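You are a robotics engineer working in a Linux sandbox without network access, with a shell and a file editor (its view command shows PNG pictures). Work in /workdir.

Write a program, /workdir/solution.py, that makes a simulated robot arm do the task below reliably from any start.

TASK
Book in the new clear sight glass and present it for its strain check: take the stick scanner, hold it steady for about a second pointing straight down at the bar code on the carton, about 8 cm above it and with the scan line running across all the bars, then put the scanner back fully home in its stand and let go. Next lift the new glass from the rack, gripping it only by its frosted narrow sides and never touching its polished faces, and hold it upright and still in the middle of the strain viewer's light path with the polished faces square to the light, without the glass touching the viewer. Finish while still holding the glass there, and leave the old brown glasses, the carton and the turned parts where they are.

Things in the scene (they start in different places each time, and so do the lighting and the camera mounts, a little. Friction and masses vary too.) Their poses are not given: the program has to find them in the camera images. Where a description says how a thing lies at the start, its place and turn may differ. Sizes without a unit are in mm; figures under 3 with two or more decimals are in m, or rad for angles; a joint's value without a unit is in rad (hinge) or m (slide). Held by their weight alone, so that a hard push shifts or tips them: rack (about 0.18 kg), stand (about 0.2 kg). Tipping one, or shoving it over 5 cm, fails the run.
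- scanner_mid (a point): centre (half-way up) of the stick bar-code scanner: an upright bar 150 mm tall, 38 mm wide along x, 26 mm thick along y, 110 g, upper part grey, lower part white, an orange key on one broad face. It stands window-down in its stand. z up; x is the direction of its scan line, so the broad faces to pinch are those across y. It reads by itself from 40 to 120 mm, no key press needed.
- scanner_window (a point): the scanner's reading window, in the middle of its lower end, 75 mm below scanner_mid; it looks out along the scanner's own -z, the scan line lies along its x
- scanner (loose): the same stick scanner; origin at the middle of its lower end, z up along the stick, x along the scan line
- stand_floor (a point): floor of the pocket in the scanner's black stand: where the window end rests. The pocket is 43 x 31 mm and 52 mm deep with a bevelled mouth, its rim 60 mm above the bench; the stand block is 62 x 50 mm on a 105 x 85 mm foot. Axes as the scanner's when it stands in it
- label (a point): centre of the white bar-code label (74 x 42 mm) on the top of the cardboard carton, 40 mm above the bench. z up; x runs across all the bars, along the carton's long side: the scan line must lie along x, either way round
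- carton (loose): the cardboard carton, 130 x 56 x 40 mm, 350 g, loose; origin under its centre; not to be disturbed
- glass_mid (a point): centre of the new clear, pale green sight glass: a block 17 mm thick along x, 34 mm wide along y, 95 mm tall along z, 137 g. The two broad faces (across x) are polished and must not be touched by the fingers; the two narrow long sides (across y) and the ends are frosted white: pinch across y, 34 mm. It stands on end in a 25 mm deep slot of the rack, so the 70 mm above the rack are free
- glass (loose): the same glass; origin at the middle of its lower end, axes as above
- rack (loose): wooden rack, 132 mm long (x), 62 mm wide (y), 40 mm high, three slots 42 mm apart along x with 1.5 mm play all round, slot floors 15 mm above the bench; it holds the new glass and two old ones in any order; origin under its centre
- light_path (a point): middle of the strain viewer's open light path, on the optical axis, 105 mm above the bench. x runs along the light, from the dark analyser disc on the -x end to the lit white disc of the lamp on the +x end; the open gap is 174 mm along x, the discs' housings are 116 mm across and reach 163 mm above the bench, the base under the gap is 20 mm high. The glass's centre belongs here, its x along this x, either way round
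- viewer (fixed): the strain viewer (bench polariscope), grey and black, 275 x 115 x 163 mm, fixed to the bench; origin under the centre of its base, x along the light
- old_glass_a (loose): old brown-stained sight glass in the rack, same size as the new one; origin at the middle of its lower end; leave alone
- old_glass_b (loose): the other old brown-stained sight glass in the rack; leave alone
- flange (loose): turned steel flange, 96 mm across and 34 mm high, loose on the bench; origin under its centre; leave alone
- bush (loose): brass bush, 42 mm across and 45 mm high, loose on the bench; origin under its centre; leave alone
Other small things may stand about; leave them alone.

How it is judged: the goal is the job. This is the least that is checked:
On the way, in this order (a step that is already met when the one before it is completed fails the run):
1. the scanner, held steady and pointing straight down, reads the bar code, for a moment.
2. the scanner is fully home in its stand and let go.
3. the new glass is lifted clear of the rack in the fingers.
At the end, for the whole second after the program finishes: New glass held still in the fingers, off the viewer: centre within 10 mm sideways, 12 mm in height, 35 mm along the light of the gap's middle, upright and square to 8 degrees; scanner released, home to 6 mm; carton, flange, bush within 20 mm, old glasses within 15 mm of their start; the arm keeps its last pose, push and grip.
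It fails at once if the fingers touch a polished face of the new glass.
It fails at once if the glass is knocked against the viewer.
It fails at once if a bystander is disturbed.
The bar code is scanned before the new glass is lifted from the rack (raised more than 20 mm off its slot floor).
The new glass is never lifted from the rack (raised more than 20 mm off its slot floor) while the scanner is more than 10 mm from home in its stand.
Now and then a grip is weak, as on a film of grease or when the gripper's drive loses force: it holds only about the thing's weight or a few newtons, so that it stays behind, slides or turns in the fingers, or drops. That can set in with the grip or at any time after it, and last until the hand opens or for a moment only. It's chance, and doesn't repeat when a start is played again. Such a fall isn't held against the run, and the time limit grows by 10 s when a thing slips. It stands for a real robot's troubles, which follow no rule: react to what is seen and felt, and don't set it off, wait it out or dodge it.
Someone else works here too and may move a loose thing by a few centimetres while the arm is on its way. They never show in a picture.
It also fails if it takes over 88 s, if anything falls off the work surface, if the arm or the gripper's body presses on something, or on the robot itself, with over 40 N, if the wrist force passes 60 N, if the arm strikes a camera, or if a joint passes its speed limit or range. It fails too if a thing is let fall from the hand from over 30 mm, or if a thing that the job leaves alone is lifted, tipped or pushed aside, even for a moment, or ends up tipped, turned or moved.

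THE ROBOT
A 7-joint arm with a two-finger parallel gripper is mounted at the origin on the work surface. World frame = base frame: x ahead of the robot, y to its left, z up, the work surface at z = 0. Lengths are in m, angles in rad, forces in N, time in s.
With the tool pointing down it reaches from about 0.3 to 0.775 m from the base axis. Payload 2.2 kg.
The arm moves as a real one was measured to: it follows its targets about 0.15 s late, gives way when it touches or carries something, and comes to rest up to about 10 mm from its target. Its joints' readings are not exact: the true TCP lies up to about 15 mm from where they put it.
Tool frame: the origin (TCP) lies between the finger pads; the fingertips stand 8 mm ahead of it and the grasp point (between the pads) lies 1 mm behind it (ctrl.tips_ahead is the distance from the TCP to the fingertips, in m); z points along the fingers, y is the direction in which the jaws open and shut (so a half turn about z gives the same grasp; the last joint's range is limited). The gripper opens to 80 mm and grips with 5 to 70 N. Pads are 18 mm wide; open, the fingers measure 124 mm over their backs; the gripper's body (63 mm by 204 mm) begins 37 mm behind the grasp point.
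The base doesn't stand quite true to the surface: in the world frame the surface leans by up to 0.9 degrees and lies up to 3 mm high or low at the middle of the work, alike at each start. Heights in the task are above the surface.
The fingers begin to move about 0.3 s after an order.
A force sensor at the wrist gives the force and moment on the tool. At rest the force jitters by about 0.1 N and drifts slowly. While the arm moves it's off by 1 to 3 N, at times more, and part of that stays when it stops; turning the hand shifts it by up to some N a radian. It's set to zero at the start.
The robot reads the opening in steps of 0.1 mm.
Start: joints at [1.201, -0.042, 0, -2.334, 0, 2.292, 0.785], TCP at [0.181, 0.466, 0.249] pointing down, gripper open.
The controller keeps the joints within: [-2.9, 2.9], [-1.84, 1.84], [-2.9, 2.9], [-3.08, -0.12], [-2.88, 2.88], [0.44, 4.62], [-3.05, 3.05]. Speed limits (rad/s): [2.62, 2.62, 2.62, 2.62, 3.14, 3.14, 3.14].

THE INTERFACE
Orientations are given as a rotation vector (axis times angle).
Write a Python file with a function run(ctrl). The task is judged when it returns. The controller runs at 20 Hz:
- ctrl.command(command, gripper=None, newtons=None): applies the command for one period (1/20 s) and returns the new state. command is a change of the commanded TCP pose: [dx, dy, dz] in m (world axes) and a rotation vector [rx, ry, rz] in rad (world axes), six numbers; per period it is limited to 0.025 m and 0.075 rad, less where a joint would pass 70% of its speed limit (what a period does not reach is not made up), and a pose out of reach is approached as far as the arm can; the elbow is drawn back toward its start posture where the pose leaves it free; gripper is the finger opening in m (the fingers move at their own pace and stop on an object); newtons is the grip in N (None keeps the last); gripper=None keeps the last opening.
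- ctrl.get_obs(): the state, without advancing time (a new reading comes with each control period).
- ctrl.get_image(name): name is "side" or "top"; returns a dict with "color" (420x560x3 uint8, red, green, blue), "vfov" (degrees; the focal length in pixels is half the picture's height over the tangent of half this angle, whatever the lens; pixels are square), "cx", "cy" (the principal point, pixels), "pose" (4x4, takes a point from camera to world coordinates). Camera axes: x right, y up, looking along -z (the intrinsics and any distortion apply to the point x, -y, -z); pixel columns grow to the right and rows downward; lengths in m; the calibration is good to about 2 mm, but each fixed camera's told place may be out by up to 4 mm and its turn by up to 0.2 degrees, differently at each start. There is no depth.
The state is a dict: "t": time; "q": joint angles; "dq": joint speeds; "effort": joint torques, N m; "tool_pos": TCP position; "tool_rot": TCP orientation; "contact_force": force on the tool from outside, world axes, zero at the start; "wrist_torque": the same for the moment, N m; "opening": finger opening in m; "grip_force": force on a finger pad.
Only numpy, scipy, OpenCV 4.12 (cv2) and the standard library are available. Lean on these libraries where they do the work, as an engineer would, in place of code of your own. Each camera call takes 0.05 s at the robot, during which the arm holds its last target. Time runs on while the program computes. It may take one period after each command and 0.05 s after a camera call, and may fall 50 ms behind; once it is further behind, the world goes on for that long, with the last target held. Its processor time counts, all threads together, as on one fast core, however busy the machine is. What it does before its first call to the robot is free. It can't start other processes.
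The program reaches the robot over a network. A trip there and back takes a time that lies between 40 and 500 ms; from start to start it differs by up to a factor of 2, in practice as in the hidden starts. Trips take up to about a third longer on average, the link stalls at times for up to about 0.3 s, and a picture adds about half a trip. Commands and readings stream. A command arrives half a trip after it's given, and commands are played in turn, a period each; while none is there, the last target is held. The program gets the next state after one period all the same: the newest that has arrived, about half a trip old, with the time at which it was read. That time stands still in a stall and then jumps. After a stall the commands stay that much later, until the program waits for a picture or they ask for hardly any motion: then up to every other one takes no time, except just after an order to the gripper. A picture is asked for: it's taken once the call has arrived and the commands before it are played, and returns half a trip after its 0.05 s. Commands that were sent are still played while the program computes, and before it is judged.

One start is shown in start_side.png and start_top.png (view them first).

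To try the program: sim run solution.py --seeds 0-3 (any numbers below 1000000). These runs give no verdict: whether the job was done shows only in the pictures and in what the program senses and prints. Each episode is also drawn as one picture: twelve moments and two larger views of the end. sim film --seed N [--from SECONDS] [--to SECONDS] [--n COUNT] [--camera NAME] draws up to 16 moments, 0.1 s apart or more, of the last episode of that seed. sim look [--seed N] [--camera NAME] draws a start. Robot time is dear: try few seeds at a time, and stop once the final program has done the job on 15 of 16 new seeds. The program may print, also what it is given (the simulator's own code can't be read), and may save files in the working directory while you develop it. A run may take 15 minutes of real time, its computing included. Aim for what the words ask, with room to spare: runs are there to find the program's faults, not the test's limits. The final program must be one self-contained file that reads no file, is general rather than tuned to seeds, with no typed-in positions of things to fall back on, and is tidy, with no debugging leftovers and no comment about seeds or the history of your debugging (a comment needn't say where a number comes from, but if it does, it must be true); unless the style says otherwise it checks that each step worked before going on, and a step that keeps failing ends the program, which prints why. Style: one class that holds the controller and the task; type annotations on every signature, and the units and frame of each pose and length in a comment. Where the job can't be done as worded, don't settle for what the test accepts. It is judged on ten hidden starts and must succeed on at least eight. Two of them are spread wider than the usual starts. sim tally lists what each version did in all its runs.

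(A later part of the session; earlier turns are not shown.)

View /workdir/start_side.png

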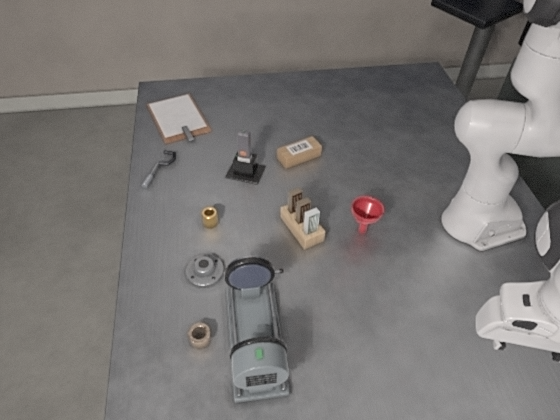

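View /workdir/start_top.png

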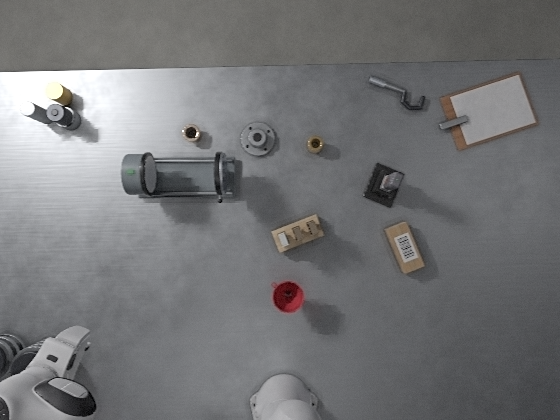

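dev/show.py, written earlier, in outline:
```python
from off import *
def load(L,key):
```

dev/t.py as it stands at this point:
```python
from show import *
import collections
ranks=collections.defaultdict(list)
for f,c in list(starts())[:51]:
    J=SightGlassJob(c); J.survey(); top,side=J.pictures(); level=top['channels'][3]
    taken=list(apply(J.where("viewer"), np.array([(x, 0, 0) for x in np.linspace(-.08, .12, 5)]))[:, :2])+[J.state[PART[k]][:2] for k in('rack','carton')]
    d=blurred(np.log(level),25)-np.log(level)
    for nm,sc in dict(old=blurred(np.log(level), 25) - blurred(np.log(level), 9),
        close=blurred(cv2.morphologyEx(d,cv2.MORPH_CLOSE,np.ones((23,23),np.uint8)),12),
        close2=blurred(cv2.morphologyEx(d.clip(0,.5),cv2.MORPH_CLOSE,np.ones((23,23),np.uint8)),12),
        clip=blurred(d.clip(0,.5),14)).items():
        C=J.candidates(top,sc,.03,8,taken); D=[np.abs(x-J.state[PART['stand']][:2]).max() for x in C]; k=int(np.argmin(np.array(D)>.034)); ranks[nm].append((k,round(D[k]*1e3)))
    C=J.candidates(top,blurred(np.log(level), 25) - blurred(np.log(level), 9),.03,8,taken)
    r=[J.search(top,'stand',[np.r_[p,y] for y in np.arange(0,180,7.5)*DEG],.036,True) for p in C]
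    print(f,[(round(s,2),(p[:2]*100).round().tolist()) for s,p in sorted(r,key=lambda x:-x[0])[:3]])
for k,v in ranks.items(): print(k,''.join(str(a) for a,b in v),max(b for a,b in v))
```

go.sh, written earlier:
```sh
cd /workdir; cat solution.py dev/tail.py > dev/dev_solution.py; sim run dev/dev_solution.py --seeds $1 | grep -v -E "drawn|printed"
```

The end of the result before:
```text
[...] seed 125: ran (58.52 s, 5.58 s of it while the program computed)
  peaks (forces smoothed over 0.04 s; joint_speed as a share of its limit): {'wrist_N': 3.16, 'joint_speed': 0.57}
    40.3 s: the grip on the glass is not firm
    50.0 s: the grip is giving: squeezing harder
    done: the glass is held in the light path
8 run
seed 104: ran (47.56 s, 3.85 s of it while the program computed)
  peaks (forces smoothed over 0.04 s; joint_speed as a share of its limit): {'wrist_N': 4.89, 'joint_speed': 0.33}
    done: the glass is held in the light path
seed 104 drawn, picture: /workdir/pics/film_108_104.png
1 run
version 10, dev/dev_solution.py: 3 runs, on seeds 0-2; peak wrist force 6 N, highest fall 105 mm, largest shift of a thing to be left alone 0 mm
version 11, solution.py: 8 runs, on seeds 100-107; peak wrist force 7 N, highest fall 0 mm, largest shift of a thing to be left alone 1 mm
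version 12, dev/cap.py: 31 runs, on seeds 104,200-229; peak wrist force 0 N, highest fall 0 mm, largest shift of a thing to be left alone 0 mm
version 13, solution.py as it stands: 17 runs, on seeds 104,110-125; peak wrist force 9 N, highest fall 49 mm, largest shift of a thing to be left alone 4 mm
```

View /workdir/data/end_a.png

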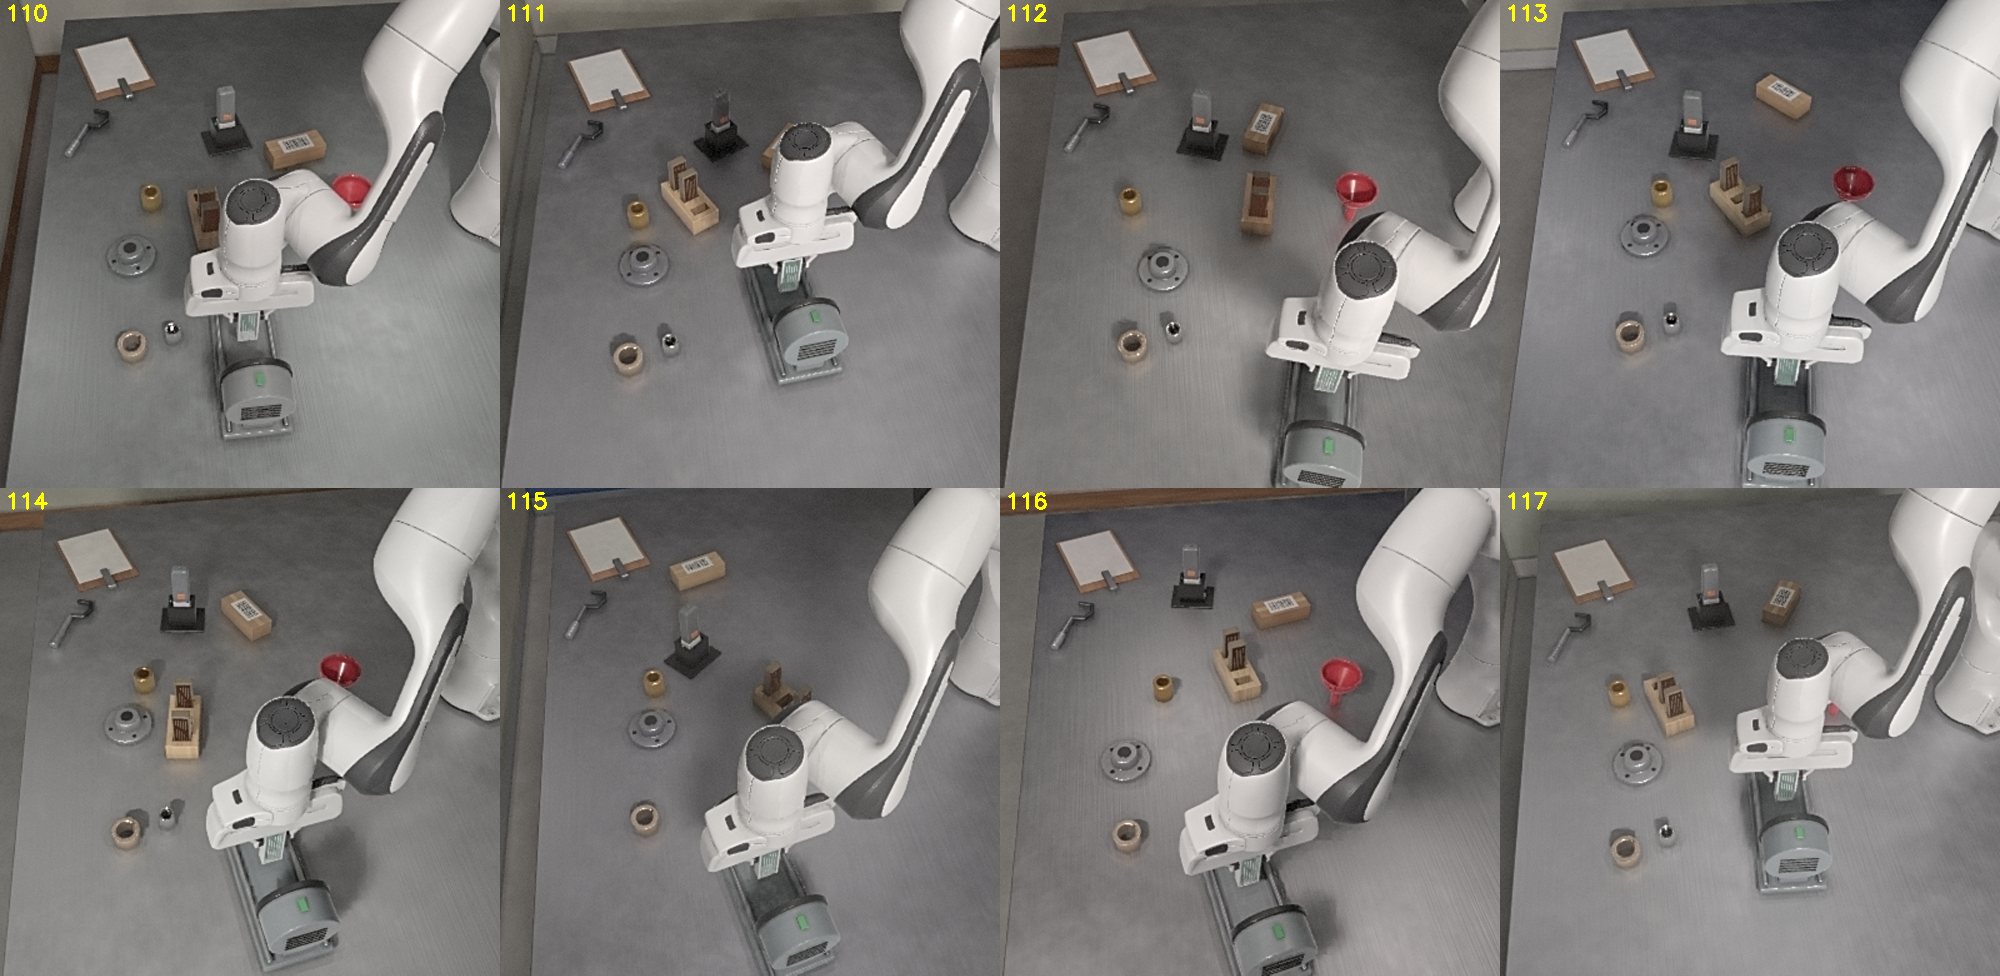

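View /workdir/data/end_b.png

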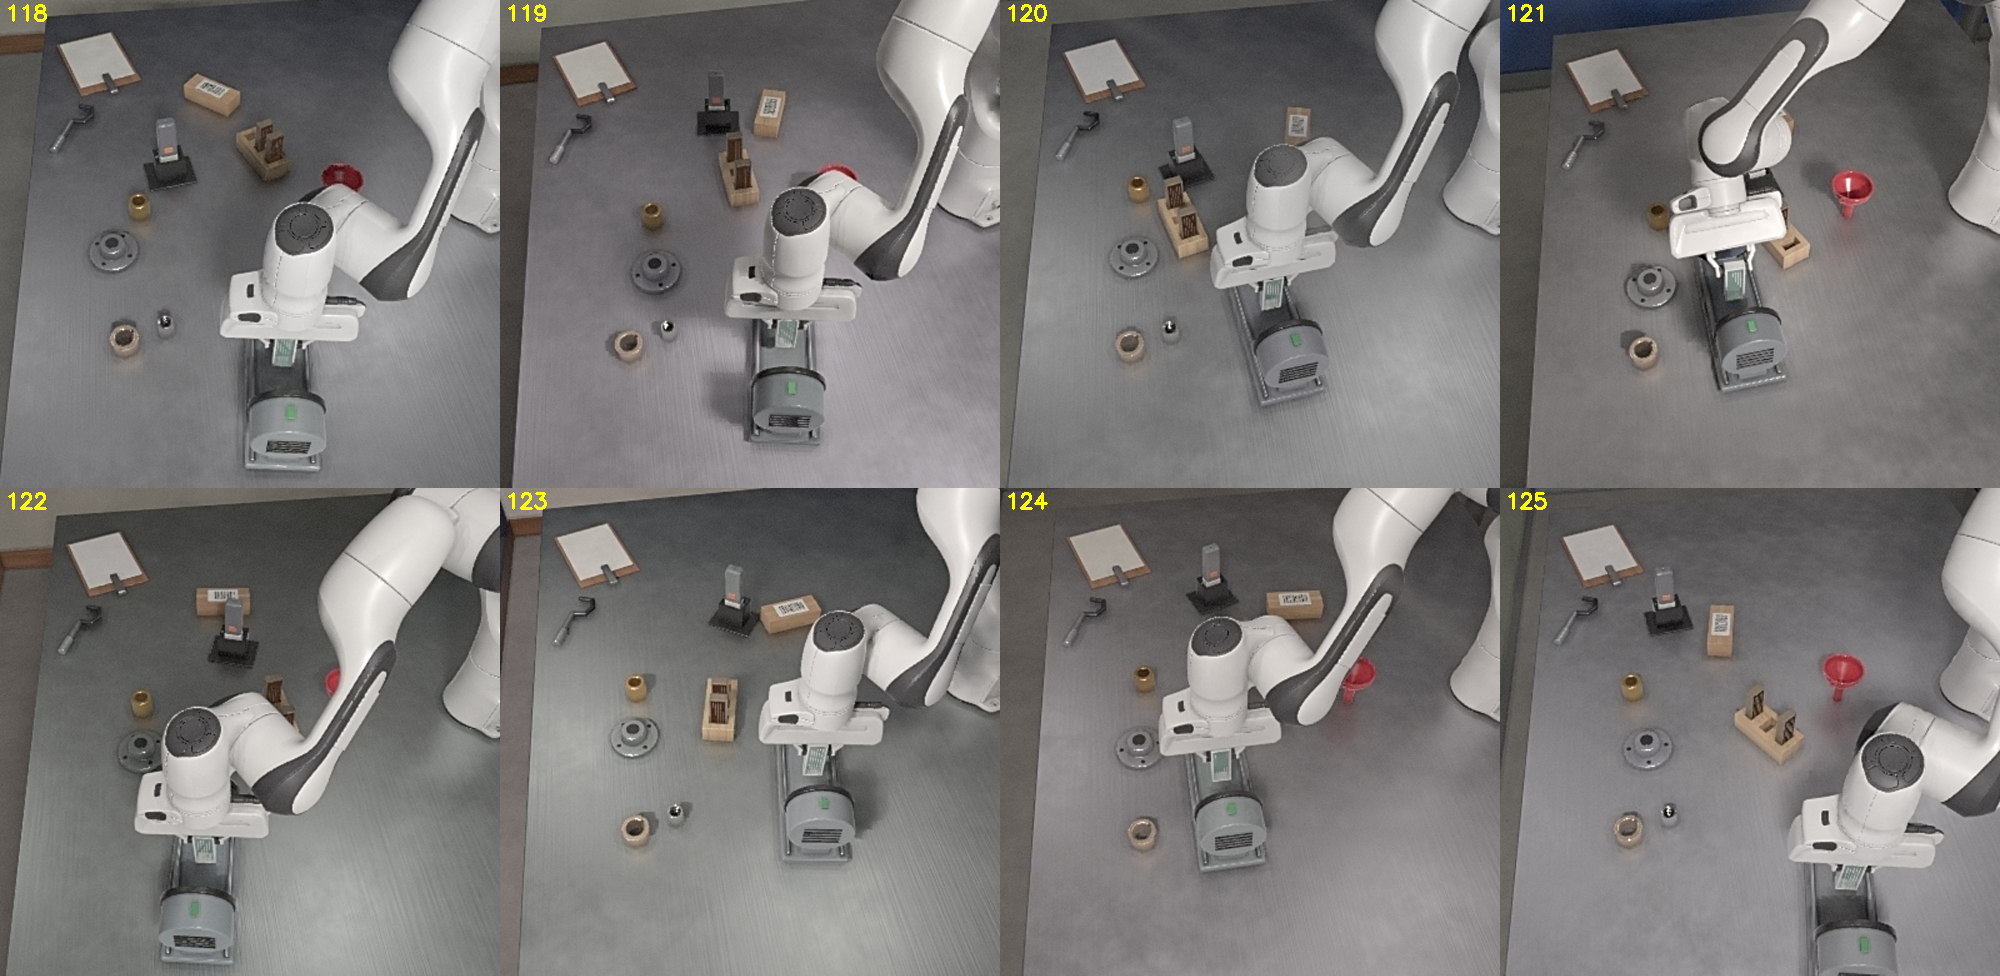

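```bash
cd /workdir && sim film --seed 121 --from 33 --to 63 --n 16; sim film --seed 123 --from 13 --to 36 --n 16;  sim film --seed 121 --from 53 --to 60.5 --n 16; sim film --help | head -20; sim tally --help | head
```

```text
picture: /workdir/pics/part_3_121.png
picture: /workdir/pics/part_4_123.png
picture: /workdir/pics/part_5_121.png
usage: sim film [-h] [--seed SEED] [--from START] [--to STOP] [--n N]
                [--camera CAMERA]

options:
  -h, --help       show this help message and exit
  --seed SEED
  --from START
  --to STOP
  --n N
  --camera CAMERA
usage: sim tally [-h] [program]

positional arguments:
  program

options:
  -h, --help  show this help message and exit
```

View /workdir/pics/part_3_121.png

View /workdir/pics/part_5_121.png

View /workdir/pics/part_4_123.png

```bash
cd /workdir && sim tally solution.py; ls pics/*_121.png
```

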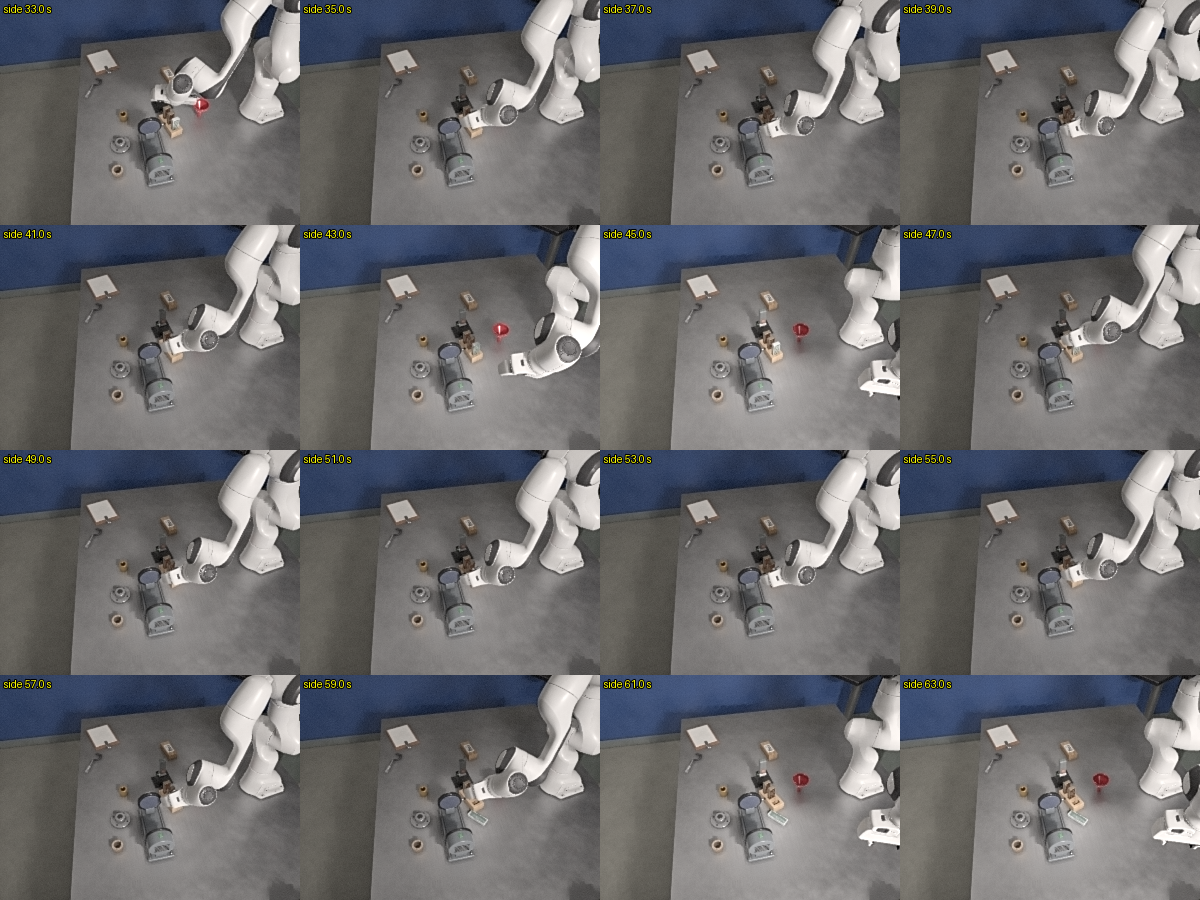

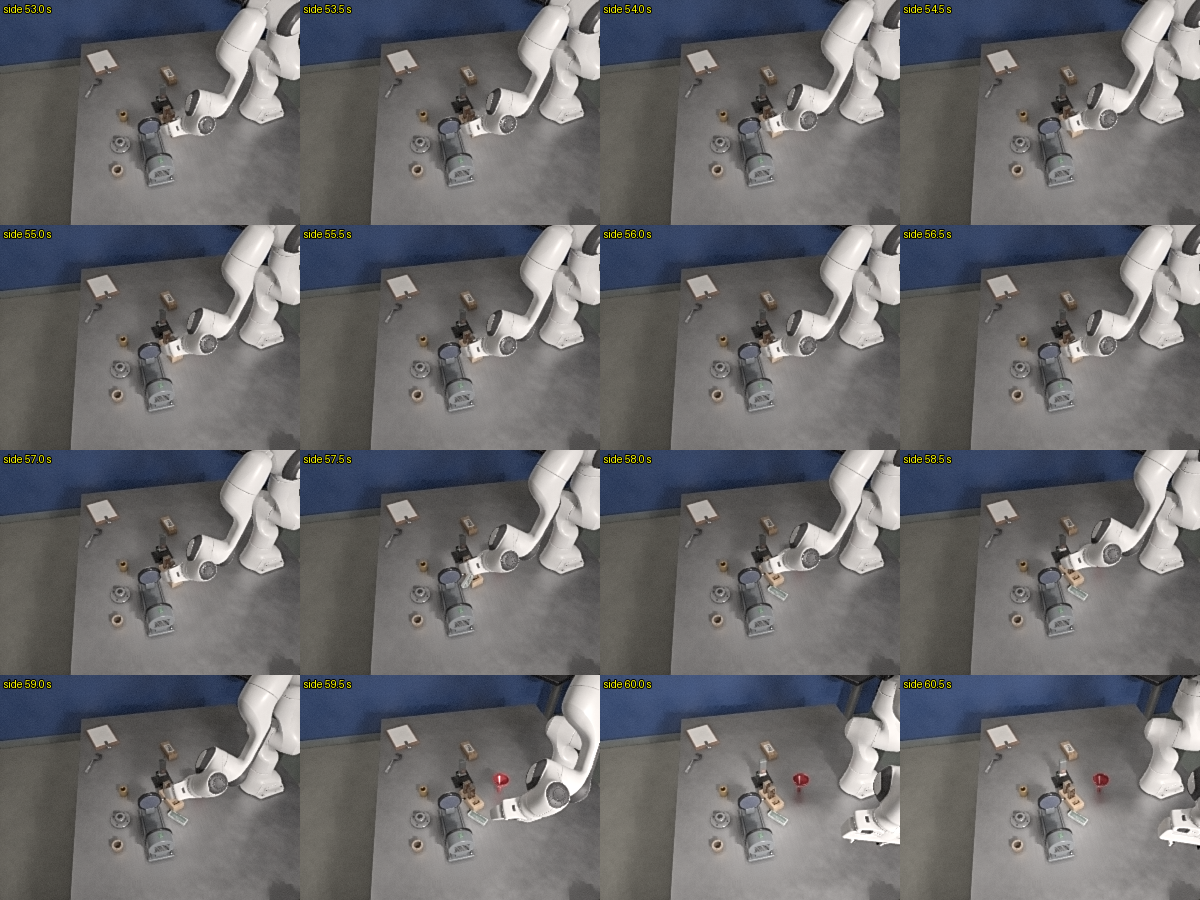

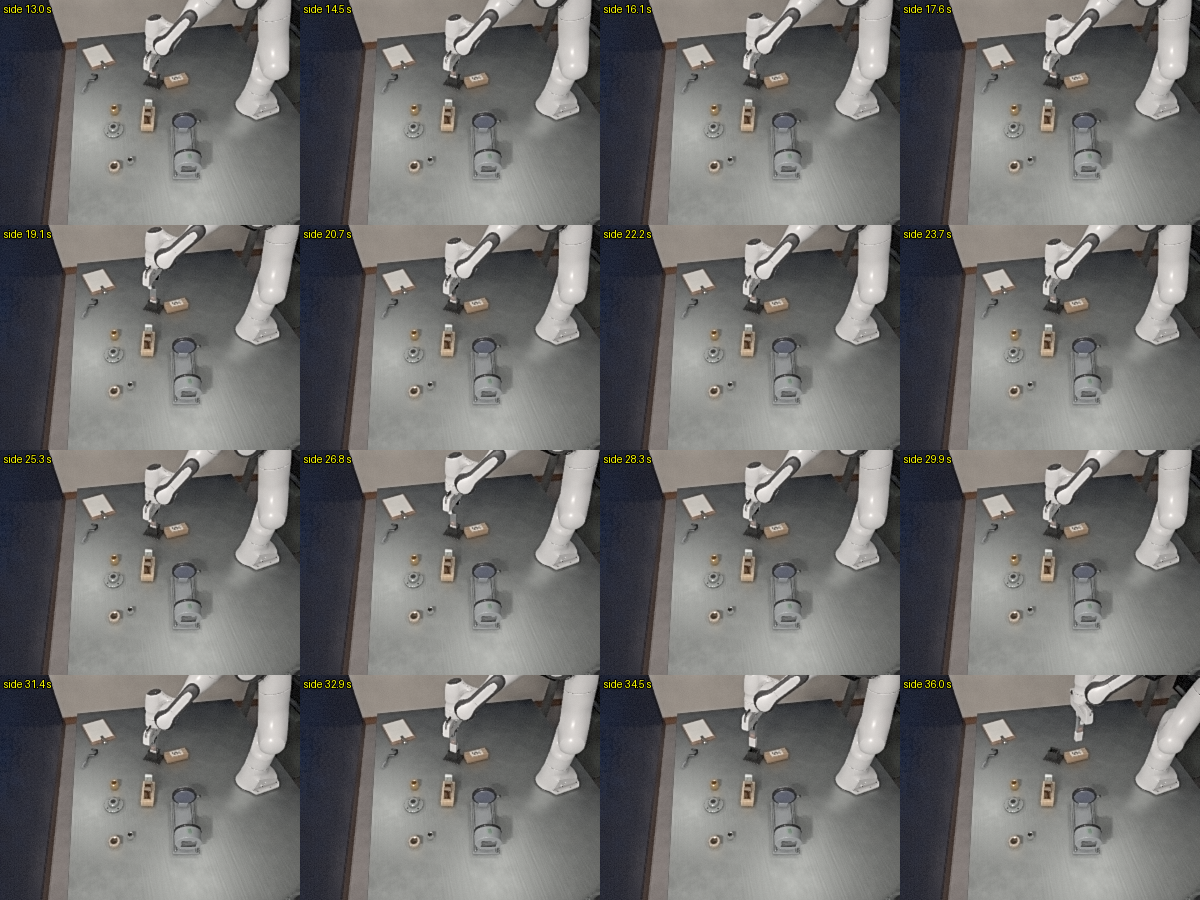

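```text
versions 1-1: 14 runs
version 2, dev/hand.py: 2 runs, on seeds 1-2; peak wrist force 4 N, highest fall 0 mm, largest shift of a thing to be left alone 0 mm
version 3, dev/hand.py: 5 runs, on seeds 20-24; peak wrist force 3 N, highest fall 0 mm, largest shift of a thing to be left alone 0 mm
version 4, dev/dev_solution.py: 2 runs, on seeds 0-1; peak wrist force 4 N, highest fall 0 mm, largest shift of a thing to be left alone 9 mm
version 5, dev/dev_solution.py: 8 runs, on seeds 0-7; peak wrist force 6 N, highest fall 0 mm, largest shift of a thing to be left alone 0 mm
version 6, dev/dev_solution.py: 4 runs, on seeds 0-3; peak wrist force 5 N, highest fall 132 mm, largest shift of a thing to be left alone 0 mm
version 7, dev/dev_solution.py: 4 runs, on seeds 0-3; peak wrist force 8 N, highest fall 92 mm, largest shift of a thing to be left alone 1 mm
version 8, dev/dev_solution.py: 3 runs, on seeds 0-2; peak wrist force 19 N, highest fall 105 mm, largest shift of a thing to be left alone 0 mm
version 9, dev/dev_solution.py: 7 runs, on seeds 0,30-35; peak wrist force 14 N, highest fall 105 mm, largest shift of a thing to be left alone 1 mm
version 10, dev/dev_solution.py: 3 runs, on seeds 0-2; peak wrist force 6 N, highest fall 105 mm, largest shift of a thing to be left alone 0 mm
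version 11, solution.py: 8 runs, on seeds 100-107; peak wrist force 7 N, highest fall 0 mm, largest shift of a thing to be left alone 1 mm
version 12, dev/cap.py: 31 runs, on seeds 104,200-229; peak wrist force 0 N, highest fall 0 mm, largest shift of a thing to be left alone 0 mm
version 13, solution.py as it stands: 17 runs, on seeds 104,110-125; peak wrist force 9 N, highest fall 49 mm, largest shift of a thing to be left alone 4 mm
pics/film_107_121.png
pics/part_3_121.png
pics/part_5_121.png
```

```bash
cd /workdir && export OMP_NUM_THREADS=1; bash dev/go.sh 121; k=$(ls -t data/run*.pkl | head -1 | tr -dc 0-9); echo $k; python3 dev/show.py $k 28 99; cp data/z.png data/z1.png; cat > dev/t.py <<E
from show import *
R=pickle.load(open('data/run$k.pkl','rb')); L=[L for L in R['looks'] if L['phase']=='is_home:scanner'][-1]; J=load(L,'after'); J.posture=R['looks'][0]['before']['obs']['q']; J.target='glass'
st=J.strain
def ss(q,g):
    r=st(q,g); print('      ',g[:3,3]*100,g[:3,2]*10,g[:3,1]*10,round(r[1],1),r[0]/DEG); return r
J.strain=ss; J.choose_pinch('glass'); print(J.state[PART['rack']]*[100,100,57],J.state[PART['viewer']]*[100,100,57],J.slot)
cv2.imwrite('data/z.png',np.hstack([draw(J,R['looks'][0],c,J.where('glass')[:3,3],100,4) for c in('top','side')]))
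E
python3 dev/t.py
```

View /workdir/data/z.png

View /workdir/data/z1.png

```text
seed 121: ran (81.88 s, 8.25 s of it while the program computed)
  peaks (forces smoothed over 0.04 s; joint_speed as a share of its limit): {'wrist_N': 6.53, 'joint_speed': 0.46}
    36.5 s: the fingers did not get round the glass
    51.2 s: the glass has shifted in the fingers
    51.2 s: the grip is giving: squeezing harder
    52.2 s: the grip on the glass is giving
    70.1 s: the glass has shifted in the fingers
    70.1 s: the grip is giving: squeezing harder
    done: the glass is held in the light path
    id 448490 survey:0-0 calibrate:0-5 take:scanner5-14 scan:14-20 put_home:20-31 is_home:scanner31-31 take:glass31-37 is_home:glass38-38 is_home:glass42-42 recover:glass37-42 take:glass42-52 is_home:glass54-54 is_home:glass57-57 find_fallen:glass57-58 recover:glass52-58 take:glass58-70 inspect:70-75 present:70-80
1 run
448490
28.6 look:stand hand[ 0.  -0.2 -1.5 -0. ]0.74 stand[ 0.4  0.4 -0.  -0. ]0.97 scanner[ 0.2  0.1 -2.6 -0. ]0.81 [  0.8   0.2 124.2] 25.8 39.8 [ 0.4  0.1 -1.2]
30.9 is_home:scanner hand[-0.  0.  0.  0.]0.73  75.0 0.0 [ 0.6 -0.1  0.7]
34.8 look:rack hand[-0.5  0.5  0.3  0.1]0.80 rack[ 0.1  0.6  0.4 -0. ]0.71  75.0 0.0 [ 0.1 -0.2  0.5]
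36.5 look:rack hand[ 0.6  0.1 -0.5  0. ]0.64 rack[0.3 0.3 0.3 0. ]0.27  75.0 0.0 [ 0.4 -0.1  0.4]
38.5 is_home:glass hand[0. 0. 0. 0.]0.68  75.0 0.0 [ 0.2 -0.1  0.3]
41.8 is_home:glass hand[ 0. -0.  0. -0.]0.81  75.0 0.0 [ 0.1 -0.7 -0. ]
45.4 look:rack hand[-0.1  0.1  0.5  0. ]0.64 rack[ 0.2 -0.   0.1  0. ]0.70  75.0 0.0 [-0.5  0.1 -0.2]
47.1 look:rack hand[ 0.4  0.4 -0.4 -0. ]0.63 rack[0.4 0.1 0.2 0. ]0.26  75.0 0.0 [-0.1 -0.4  0.2]
51.2 look:rack hand[ 0.   0.2 -0.  -0. ]0.57 rack[0.2 0.1 0.1 0. ]0.64 glass[ -1.1   3.7 -25.1   0. ]-0.04 [71.1 -0.1 65.3] 33.8 39.7 [-0.  -0.4 -1. ]
54.2 is_home:glass hand[0. 0. 0. 0.]0.92  75.0 0.0 [ 0.  -0.9  0. ]
57.4 is_home:glass hand[0. 0. 0. 0.]0.85  75.0 0.0 [ 0.1 -0.2  0.5]
57.8 find_fallen:glass hand[-0.  0. -0.  0.]0.86  75.0 0.0 [ 0.1 -0.3  0.6]
63.2 look:glass hand[ 0.2 -0.2  0.7  0. ]0.47 glass[ 0.2  0.   0.1 -0.1]0.54  75.0 0.0 [ 0.1 -0.4  1. ]
64.8 look:glass hand[ 0.3  0.  -0.7 -0. ]0.36 glass[0.2 0.1 0.1 0. ]0.31  75.0 0.0 [-0.2 -0.   0.5]
70.1 look:rack hand[-0.2  0.  -0.6 -0. ]-0.19 rack[-0.2  0.1 -0.3  0. ]0.78 glass[  0.6  -4.3 -10.9  -0. ]0.58 [43.5 -0.1 69.2] 34.2 39.3 [ 0.2 -0.3 -1.2]
74.2 look:viewer hand[ 0.5 -0.2 -0.6  0.1]0.64 viewer[-0.  -0.  -0.2  0. ]0.83 glass[ 2.2 -2.3 -0.8  0. ]0.20 [41.2 -0.1 70.8] 33.9 68.9 [-0.  -0.1 -0.8]
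77.6 look:viewer hand[-0.5  0.7 -0.3 -0.1]0.40 viewer[ 0.4  0.3 -0.   0. ]0.68 glass[-0.6  0.  -0.5 -0.1]0.62 [40.8 -0.2 71.3] 33.9 68.9 [ 0. -0. -1.]
80.2 look:viewer hand[ 0.1  0.  -0.1  0. ]0.35 viewer[ 0.1  0.1 -0.1  0. ]0.71 glass[-0.1 -0.1  1.4  0. ]0.51 [39.9 -0.3 70.1] 33.9 68.9 [-0.1  0.  -1.3]
       [45.   6.8  8.5] [  0.1  -0.1 -10. ] [9.5 3.  0.1] 13.0 [  15.6   12.6   -6.4 -146.2    2.2  159.1  -55.1]
       [57.4 18.1 12.8] [  0.1  -0.1 -10. ] [10.   0.5  0.1] 0.0 [  24.3   24.9   -6.8 -116.4    3.5  141.4  -32.4]
       [57.4 18.1 12.8] [  0.1  -0.1 -10. ] [-10.   -0.5  -0.1] 100.0 [  -4.8   26.8   23.  -116.   -16.9  140.  -198.7]
       [45.   6.8  8.5] [  0.1  -0.1 -10. ] [-9.5 -3.  -0.1] 13.0 [  36.6   14.1  -25.3 -145.8   14.6  158.4  115.9]
       [57.4 18.1 12.8] [  0.1  -0.1 -10. ] [-10.   -0.5  -0.1] 0.0 [  49.5   29.2  -32.9 -115.6   22.7  138.8  135. ]
       [57.4 18.1 12.8] [  0.1  -0.1 -10. ] [10.   0.5  0.1] 0.0 [  21.3   24.7   -3.8 -116.4    1.5  141.4  -31. ]
       [45.   6.8  8.5] [-0.4  1.6 -9.9] [9.5 3.  0.1] 11.8 [  11.7   13.1   -3.5 -144.    23.5  154.   -75.6]
       [57.4 18.1 12.8] [ 0.   1.6 -9.9] [10.   0.5  0.1] 0.0 [  19.5   24.2   -3.5 -117.8   17.8  143.4  -45.5]
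       [57.4 18.1 12.8] [ 0.2 -1.8 -9.8] [-10.   -0.5  -0.1] 100.0 [   7.1   26.7   13.1 -113.2  -22.8  134.3 -192. ]
       [45.   6.8  8.5] [ 0.6 -1.7 -9.8] [9.5 3.  0.1] 14.1 [  22.9   12.9  -13.3 -146.1  -21.6  159.   -32.3]
       [57.4 18.1 12.8] [ 0.2 -1.8 -9.8] [10.   0.5  0.1] 0.0 [  30.    26.3  -10.9 -113.9   -7.9  136.8  -21.7]
       [57.4 18.1 12.8] [ 0.   1.6 -9.9] [-10.   -0.5  -0.1] 100.0 [ -26.4   32.7   43.1 -117.6  -20.8  142.8 -199.7]
       [45.   6.8  8.5] [ 0.6 -1.7 -9.8] [-9.5 -3.  -0.1] 14.1 [  44.5   15.   -32.7 -146.7   -7.8  160.5  137.7]
       [57.4 18.1 12.8] [ 0.2 -1.8 -9.8] [-10.   -0.5  -0.1] 0.0 [  56.1   32.3  -38.2 -113.7   13.4  136.2  144.2]
       [57.4 18.1 12.8] [ 0.   1.6 -9.9] [10.   0.5  0.1] 0.0 [   7.1   24.4    9.1 -118.2    9.2  144.5  -39.8]
       [45.   6.8  8.5] [-0.4  1.6 -9.9] [-9.5 -3.  -0.1] 11.8 [  29.9   14.2  -20.6 -143.3   31.7  152.1   98.6]
       [57.4 18.1 12.8] [ 0.   1.6 -9.9] [-10.   -0.5  -0.1] 0.0 [  42.2   27.2  -26.9 -116.6   33.3  139.4  124.5]
       [57.4 18.1 12.8] [ 0.2 -1.8 -9.8] [10.   0.5  0.1] 0.0 [  28.8   26.2   -9.6 -113.8   -8.7  136.7  -21.2]
       [45.   6.8  8.5] [-0.9  3.2 -9.4] [9.5 3.  0.1] 14.3 [  10.4   14.4   -4.9 -140.8   37.5  145.4  -89.9]
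       [57.4 18.1 12.8] [-0.1  3.3 -9.4] [10.   0.5  0.1] 0.0 [  16.7   24.4   -2.3 -117.9   33.5  142.   -59.9]
       [57.4 18.1 12.8] [ 0.2 -3.5 -9.4] [-10.   -0.5  -0.1] 100.0 [  14.8   28.3    7.9 -109.6  -29.6  127.1 -185.4]
       [45.   6.8  8.5] [ 1.1 -3.4 -9.4] [9.5 3.  0.1] 12.2 [  29.1   13.8  -17.7 -144.3  -40.5  154.3  -13.2]
       [57.4 18.1 12.8] [ 0.2 -3.5 -9.4] [10.   0.5  0.1] 0.0 [  35.2   28.7  -14.2 -110.5  -16.8  130.6  -13.5]
       [57.4 18.1 12.8] [-0.1  3.3 -9.4] [-10.   -0.5  -0.1] 100.0 [ -48.2   51.7   64.5 -117.1  -41.3  138.9 -190.7]
       [45.   6.8  8.5] [ 1.1 -3.4 -9.4] [-9.5 -3.  -0.1] 12.2 [  47.6   15.9  -35.1 -145.3  -31.1  157.1  160.2]
       [57.4 18.1 12.8] [ 0.2 -3.5 -9.4] [-10.   -0.5  -0.1] 0.0 [  59.7   35.4  -40.5 -110.9    3.7  132.1  153.1]
       [57.4 18.1 12.8] [-0.1  3.3 -9.4] [10.   0.5  0.1] 0.0 [ -34.4   36.    49.2 -119.4  -13.1  146.7  -28.8]
       [45.   6.8  8.5] [-0.9  3.2 -9.4] [-9.5 -3.  -0.1] 14.3 [  25.    15.4  -19.2 -140.2   42.7  143.1   86.6]
       [57.4 18.1 12.8] [-0.1  3.3 -9.4] [-10.   -0.5  -0.1] 0.0 [  35.6   26.4  -22.2 -116.8   44.7  137.3  113.4]
       [57.4 18.1 12.8] [ 0.2 -3.5 -9.4] [10.   0.5  0.1] 0.0 [  33.9   28.5  -12.8 -110.5  -17.7  130.4  -12.9]
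       [45.   6.8  8.5] [-1.6  5.4 -8.3] [9.5 3.  0.1] 14.0 [   7.4   18.1   -7.9 -135.5   48.6  130.1 -102.7]
       [57.4 18.1 12.8] [-0.2  5.7 -8.2] [10.   0.5  0.1] 0.0 [  14.1   25.8   -3.4 -116.6   53.7  134.   -78.2]
       [57.4 18.1 12.8] [ 0.3 -5.8 -8.1] [-10.   -0.5  -0.1] 100.0 [  22.2   32.6    4.5 -103.4  -38.8  114.3 -177.9]
       [45.   6.8  8.5] [ 1.8 -5.5 -8.1] [9.5 3.  0.1] 9.3 [  35.3   16.3  -18.4 -141.2  -56.4  142.3    5.2]
       [57.4 18.1 12.8] [ 0.3 -5.8 -8.1] [10.   0.5  0.1] 0.0 [  41.5   33.6  -17.3 -104.5  -26.7  119.4   -5. ]
       [57.4 18.1 12.8] [-0.2  5.7 -8.2] [-10.   -0.5  -0.1] 100.0 [ -12.2   57.9   27.7  -70.1 -166.   234.5  -52.7]
       [45.   6.8  8.5] [ 1.8 -5.5 -8.1] [-9.5 -3.  -0.1] 109.3 [  45.8   17.4  -28.7 -141.6  -52.8  144.7  183. ]
       [57.4 18.1 12.8] [ 0.3 -5.8 -8.1] [-10.   -0.5  -0.1] 100.0 [  61.2   39.9  -39.7 -105.4  -10.   123.2  164.6]
       [57.4 18.1 12.8] [-0.2  5.7 -8.2] [10.   0.5  0.1] 100.0 [   0.3   54.2    4.4  -72.2 -142.6  238.1  113.6]
       [45.   6.8  8.5] [-1.6  5.4 -8.3] [-9.5 -3.  -0.1] 14.0 [  18.4   19.   -18.9 -135.1   52.   127.6   75.2]
       [57.4 18.1 12.8] [-0.2  5.7 -8.2] [-10.   -0.5  -0.1] 0.0 [  27.2   27.   -17.7 -115.9   59.9  129.6   98.8]
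       [57.4 18.1 12.8] [ 0.3 -5.8 -8.1] [10.   0.5  0.1] 0.0 [  39.2   33.3  -14.8 -104.4  -28.3  118.9   -4. ]
       [45.   6.8  8.5] [-2.1  6.7 -7.2] [9.5 3.  0.1] 13.0 [   4.4   21.8   -8.8 -131.7   52.7  119.5 -108. ]
       [57.4 18.1 12.8] [-0.3  7.  -7.1] [10.   0.5  0.1] 0.0 [  11.6   27.5   -4.  -115.3   63.3  126.4  -87. ]
       [57.4 18.1 12.8] [ 0.4 -7.1 -7. ] [-10.   -0.5  -0.1] 100.0 [  25.9   36.5    3.7  -98.8  -44.   105.2 -174.6]
       [45.   6.8  8.5] [ 2.2 -6.8 -7. ] [9.5 3.  0.1] 1.0 [  39.    19.   -17.7 -138.9  -61.4  133.2   12.7]
       [57.4 18.1 12.8] [ 0.4 -7.1 -7. ] [10.   0.5  0.1] 0.0 [  45.    37.8  -18.8 -100.   -31.5  111.5   -1.4]
       [57.4 18.1 12.8] [-0.3  7.  -7.1] [-10.   -0.5  -0.1] 100.0 [  29.2   29.5  -23.5 -114.6 -289.   119.6   90.1]
       [45.   6.8  8.5] [ 2.2 -6.8 -7. ] [-9.5 -3.  -0.1] 101.0 [  45.8   19.8  -24.5 -139.2  -59.3  135.1  191.5]
       [57.4 18.1 12.8] [ 0.4 -7.1 -7. ] [-10.   -0.5  -0.1] 100.0 [  62.2   43.9  -39.3 -101.   -16.6  116.1  169.5]
       [57.4 18.1 12.8] [-0.3  7.  -7.1] [10.   0.5  0.1] 100.0 [  29.6   29.4  -23.9 -114.6 -288.9  119.5  270. ]
       [45.   6.8  8.5] [-2.1  6.7 -7.2] [-9.5 -3.  -0.1] 13.0 [  13.8   22.7  -18.4 -131.4   55.7  116.8   70.3]
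       [57.4 18.1 12.8] [-0.3  7.  -7.1] [-10.   -0.5  -0.1] 0.0 [  22.    28.5  -15.5 -114.9   67.8  122.4   91.2]
       [57.4 18.1 12.8] [ 0.4 -7.1 -7. ] [10.   0.5  0.1] 0.0 [ 41.8  37.3 -15.1 -99.8 -33.7 110.5  -0.1]
       [45.   6.8  8.5] [-2.4  7.8 -5.8] [9.5 3.  0.1] 14.5 [   0.6   26.2   -8.7 -127.6   55.3  109.1 -111.7]
       [57.4 18.1 12.8] [-0.3  8.1 -5.8] [10.   0.5  0.1] 10.8 [   8.1   30.    -3.6 -113.9   70.3  118.1  -93.6]
       [57.4 18.1 12.8] [ 0.4 -8.2 -5.7] [-10.   -0.5  -0.1] 110.6 [  29.1   41.1    2.9  -93.8  -48.5   96.1 -172.5]
       [45.   6.8  8.5] [ 2.5 -7.9 -5.6] [9.5 3.  0.1] 0.0 [  42.7   22.9  -17.2 -136.4  -64.1  124.    18.1]
       [57.4 18.1 12.8] [ 0.4 -8.2 -5.7] [10.   0.5  0.1] 10.6 [ 48.1  42.8 -20.4 -95.2 -35.3 103.5   0.7]
       [57.4 18.1 12.8] [-0.3  8.1 -5.8] [-10.   -0.5  -0.1] 110.8 [  37.3   36.   -36.7 -113.1 -276.6  104.    83.5]
       [45.   6.8  8.5] [ 2.5 -7.9 -5.6] [-9.5 -3.  -0.1] 100.0 [  47.1   23.4  -21.5 -136.6  -62.7  125.5  197.4]
       [57.4 18.1 12.8] [ 0.4 -8.2 -5.7] [-10.   -0.5  -0.1] 110.6 [ 63.6  49.  -39.5 -96.3 -21.2 108.8 172.5]
       [57.4 18.1 12.8] [-0.3  8.1 -5.8] [10.   0.5  0.1] 110.8 [  35.5   35.1  -34.6 -113.2 -277.6  105.1  263.6]
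       [45.   6.8  8.5] [-2.4  7.8 -5.8] [-9.5 -3.  -0.1] 14.5 [   8.9   27.2  -17.3 -127.3   58.1  106.2   66.7]
       [57.4 18.1 12.8] [-0.3  8.1 -5.8] [-10.   -0.5  -0.1] 10.8 [  16.7   30.7  -13.1 -113.6   73.9  114.5   85.3]
       [57.4 18.1 12.8] [ 0.4 -8.2 -5.7] [10.   0.5  0.1] 10.6 [ 44.   42.  -15.3 -94.9 -38.4 102.    2.4]
[ 46.3   2.7 107. ] [57.5 18.  92.3] 1
```

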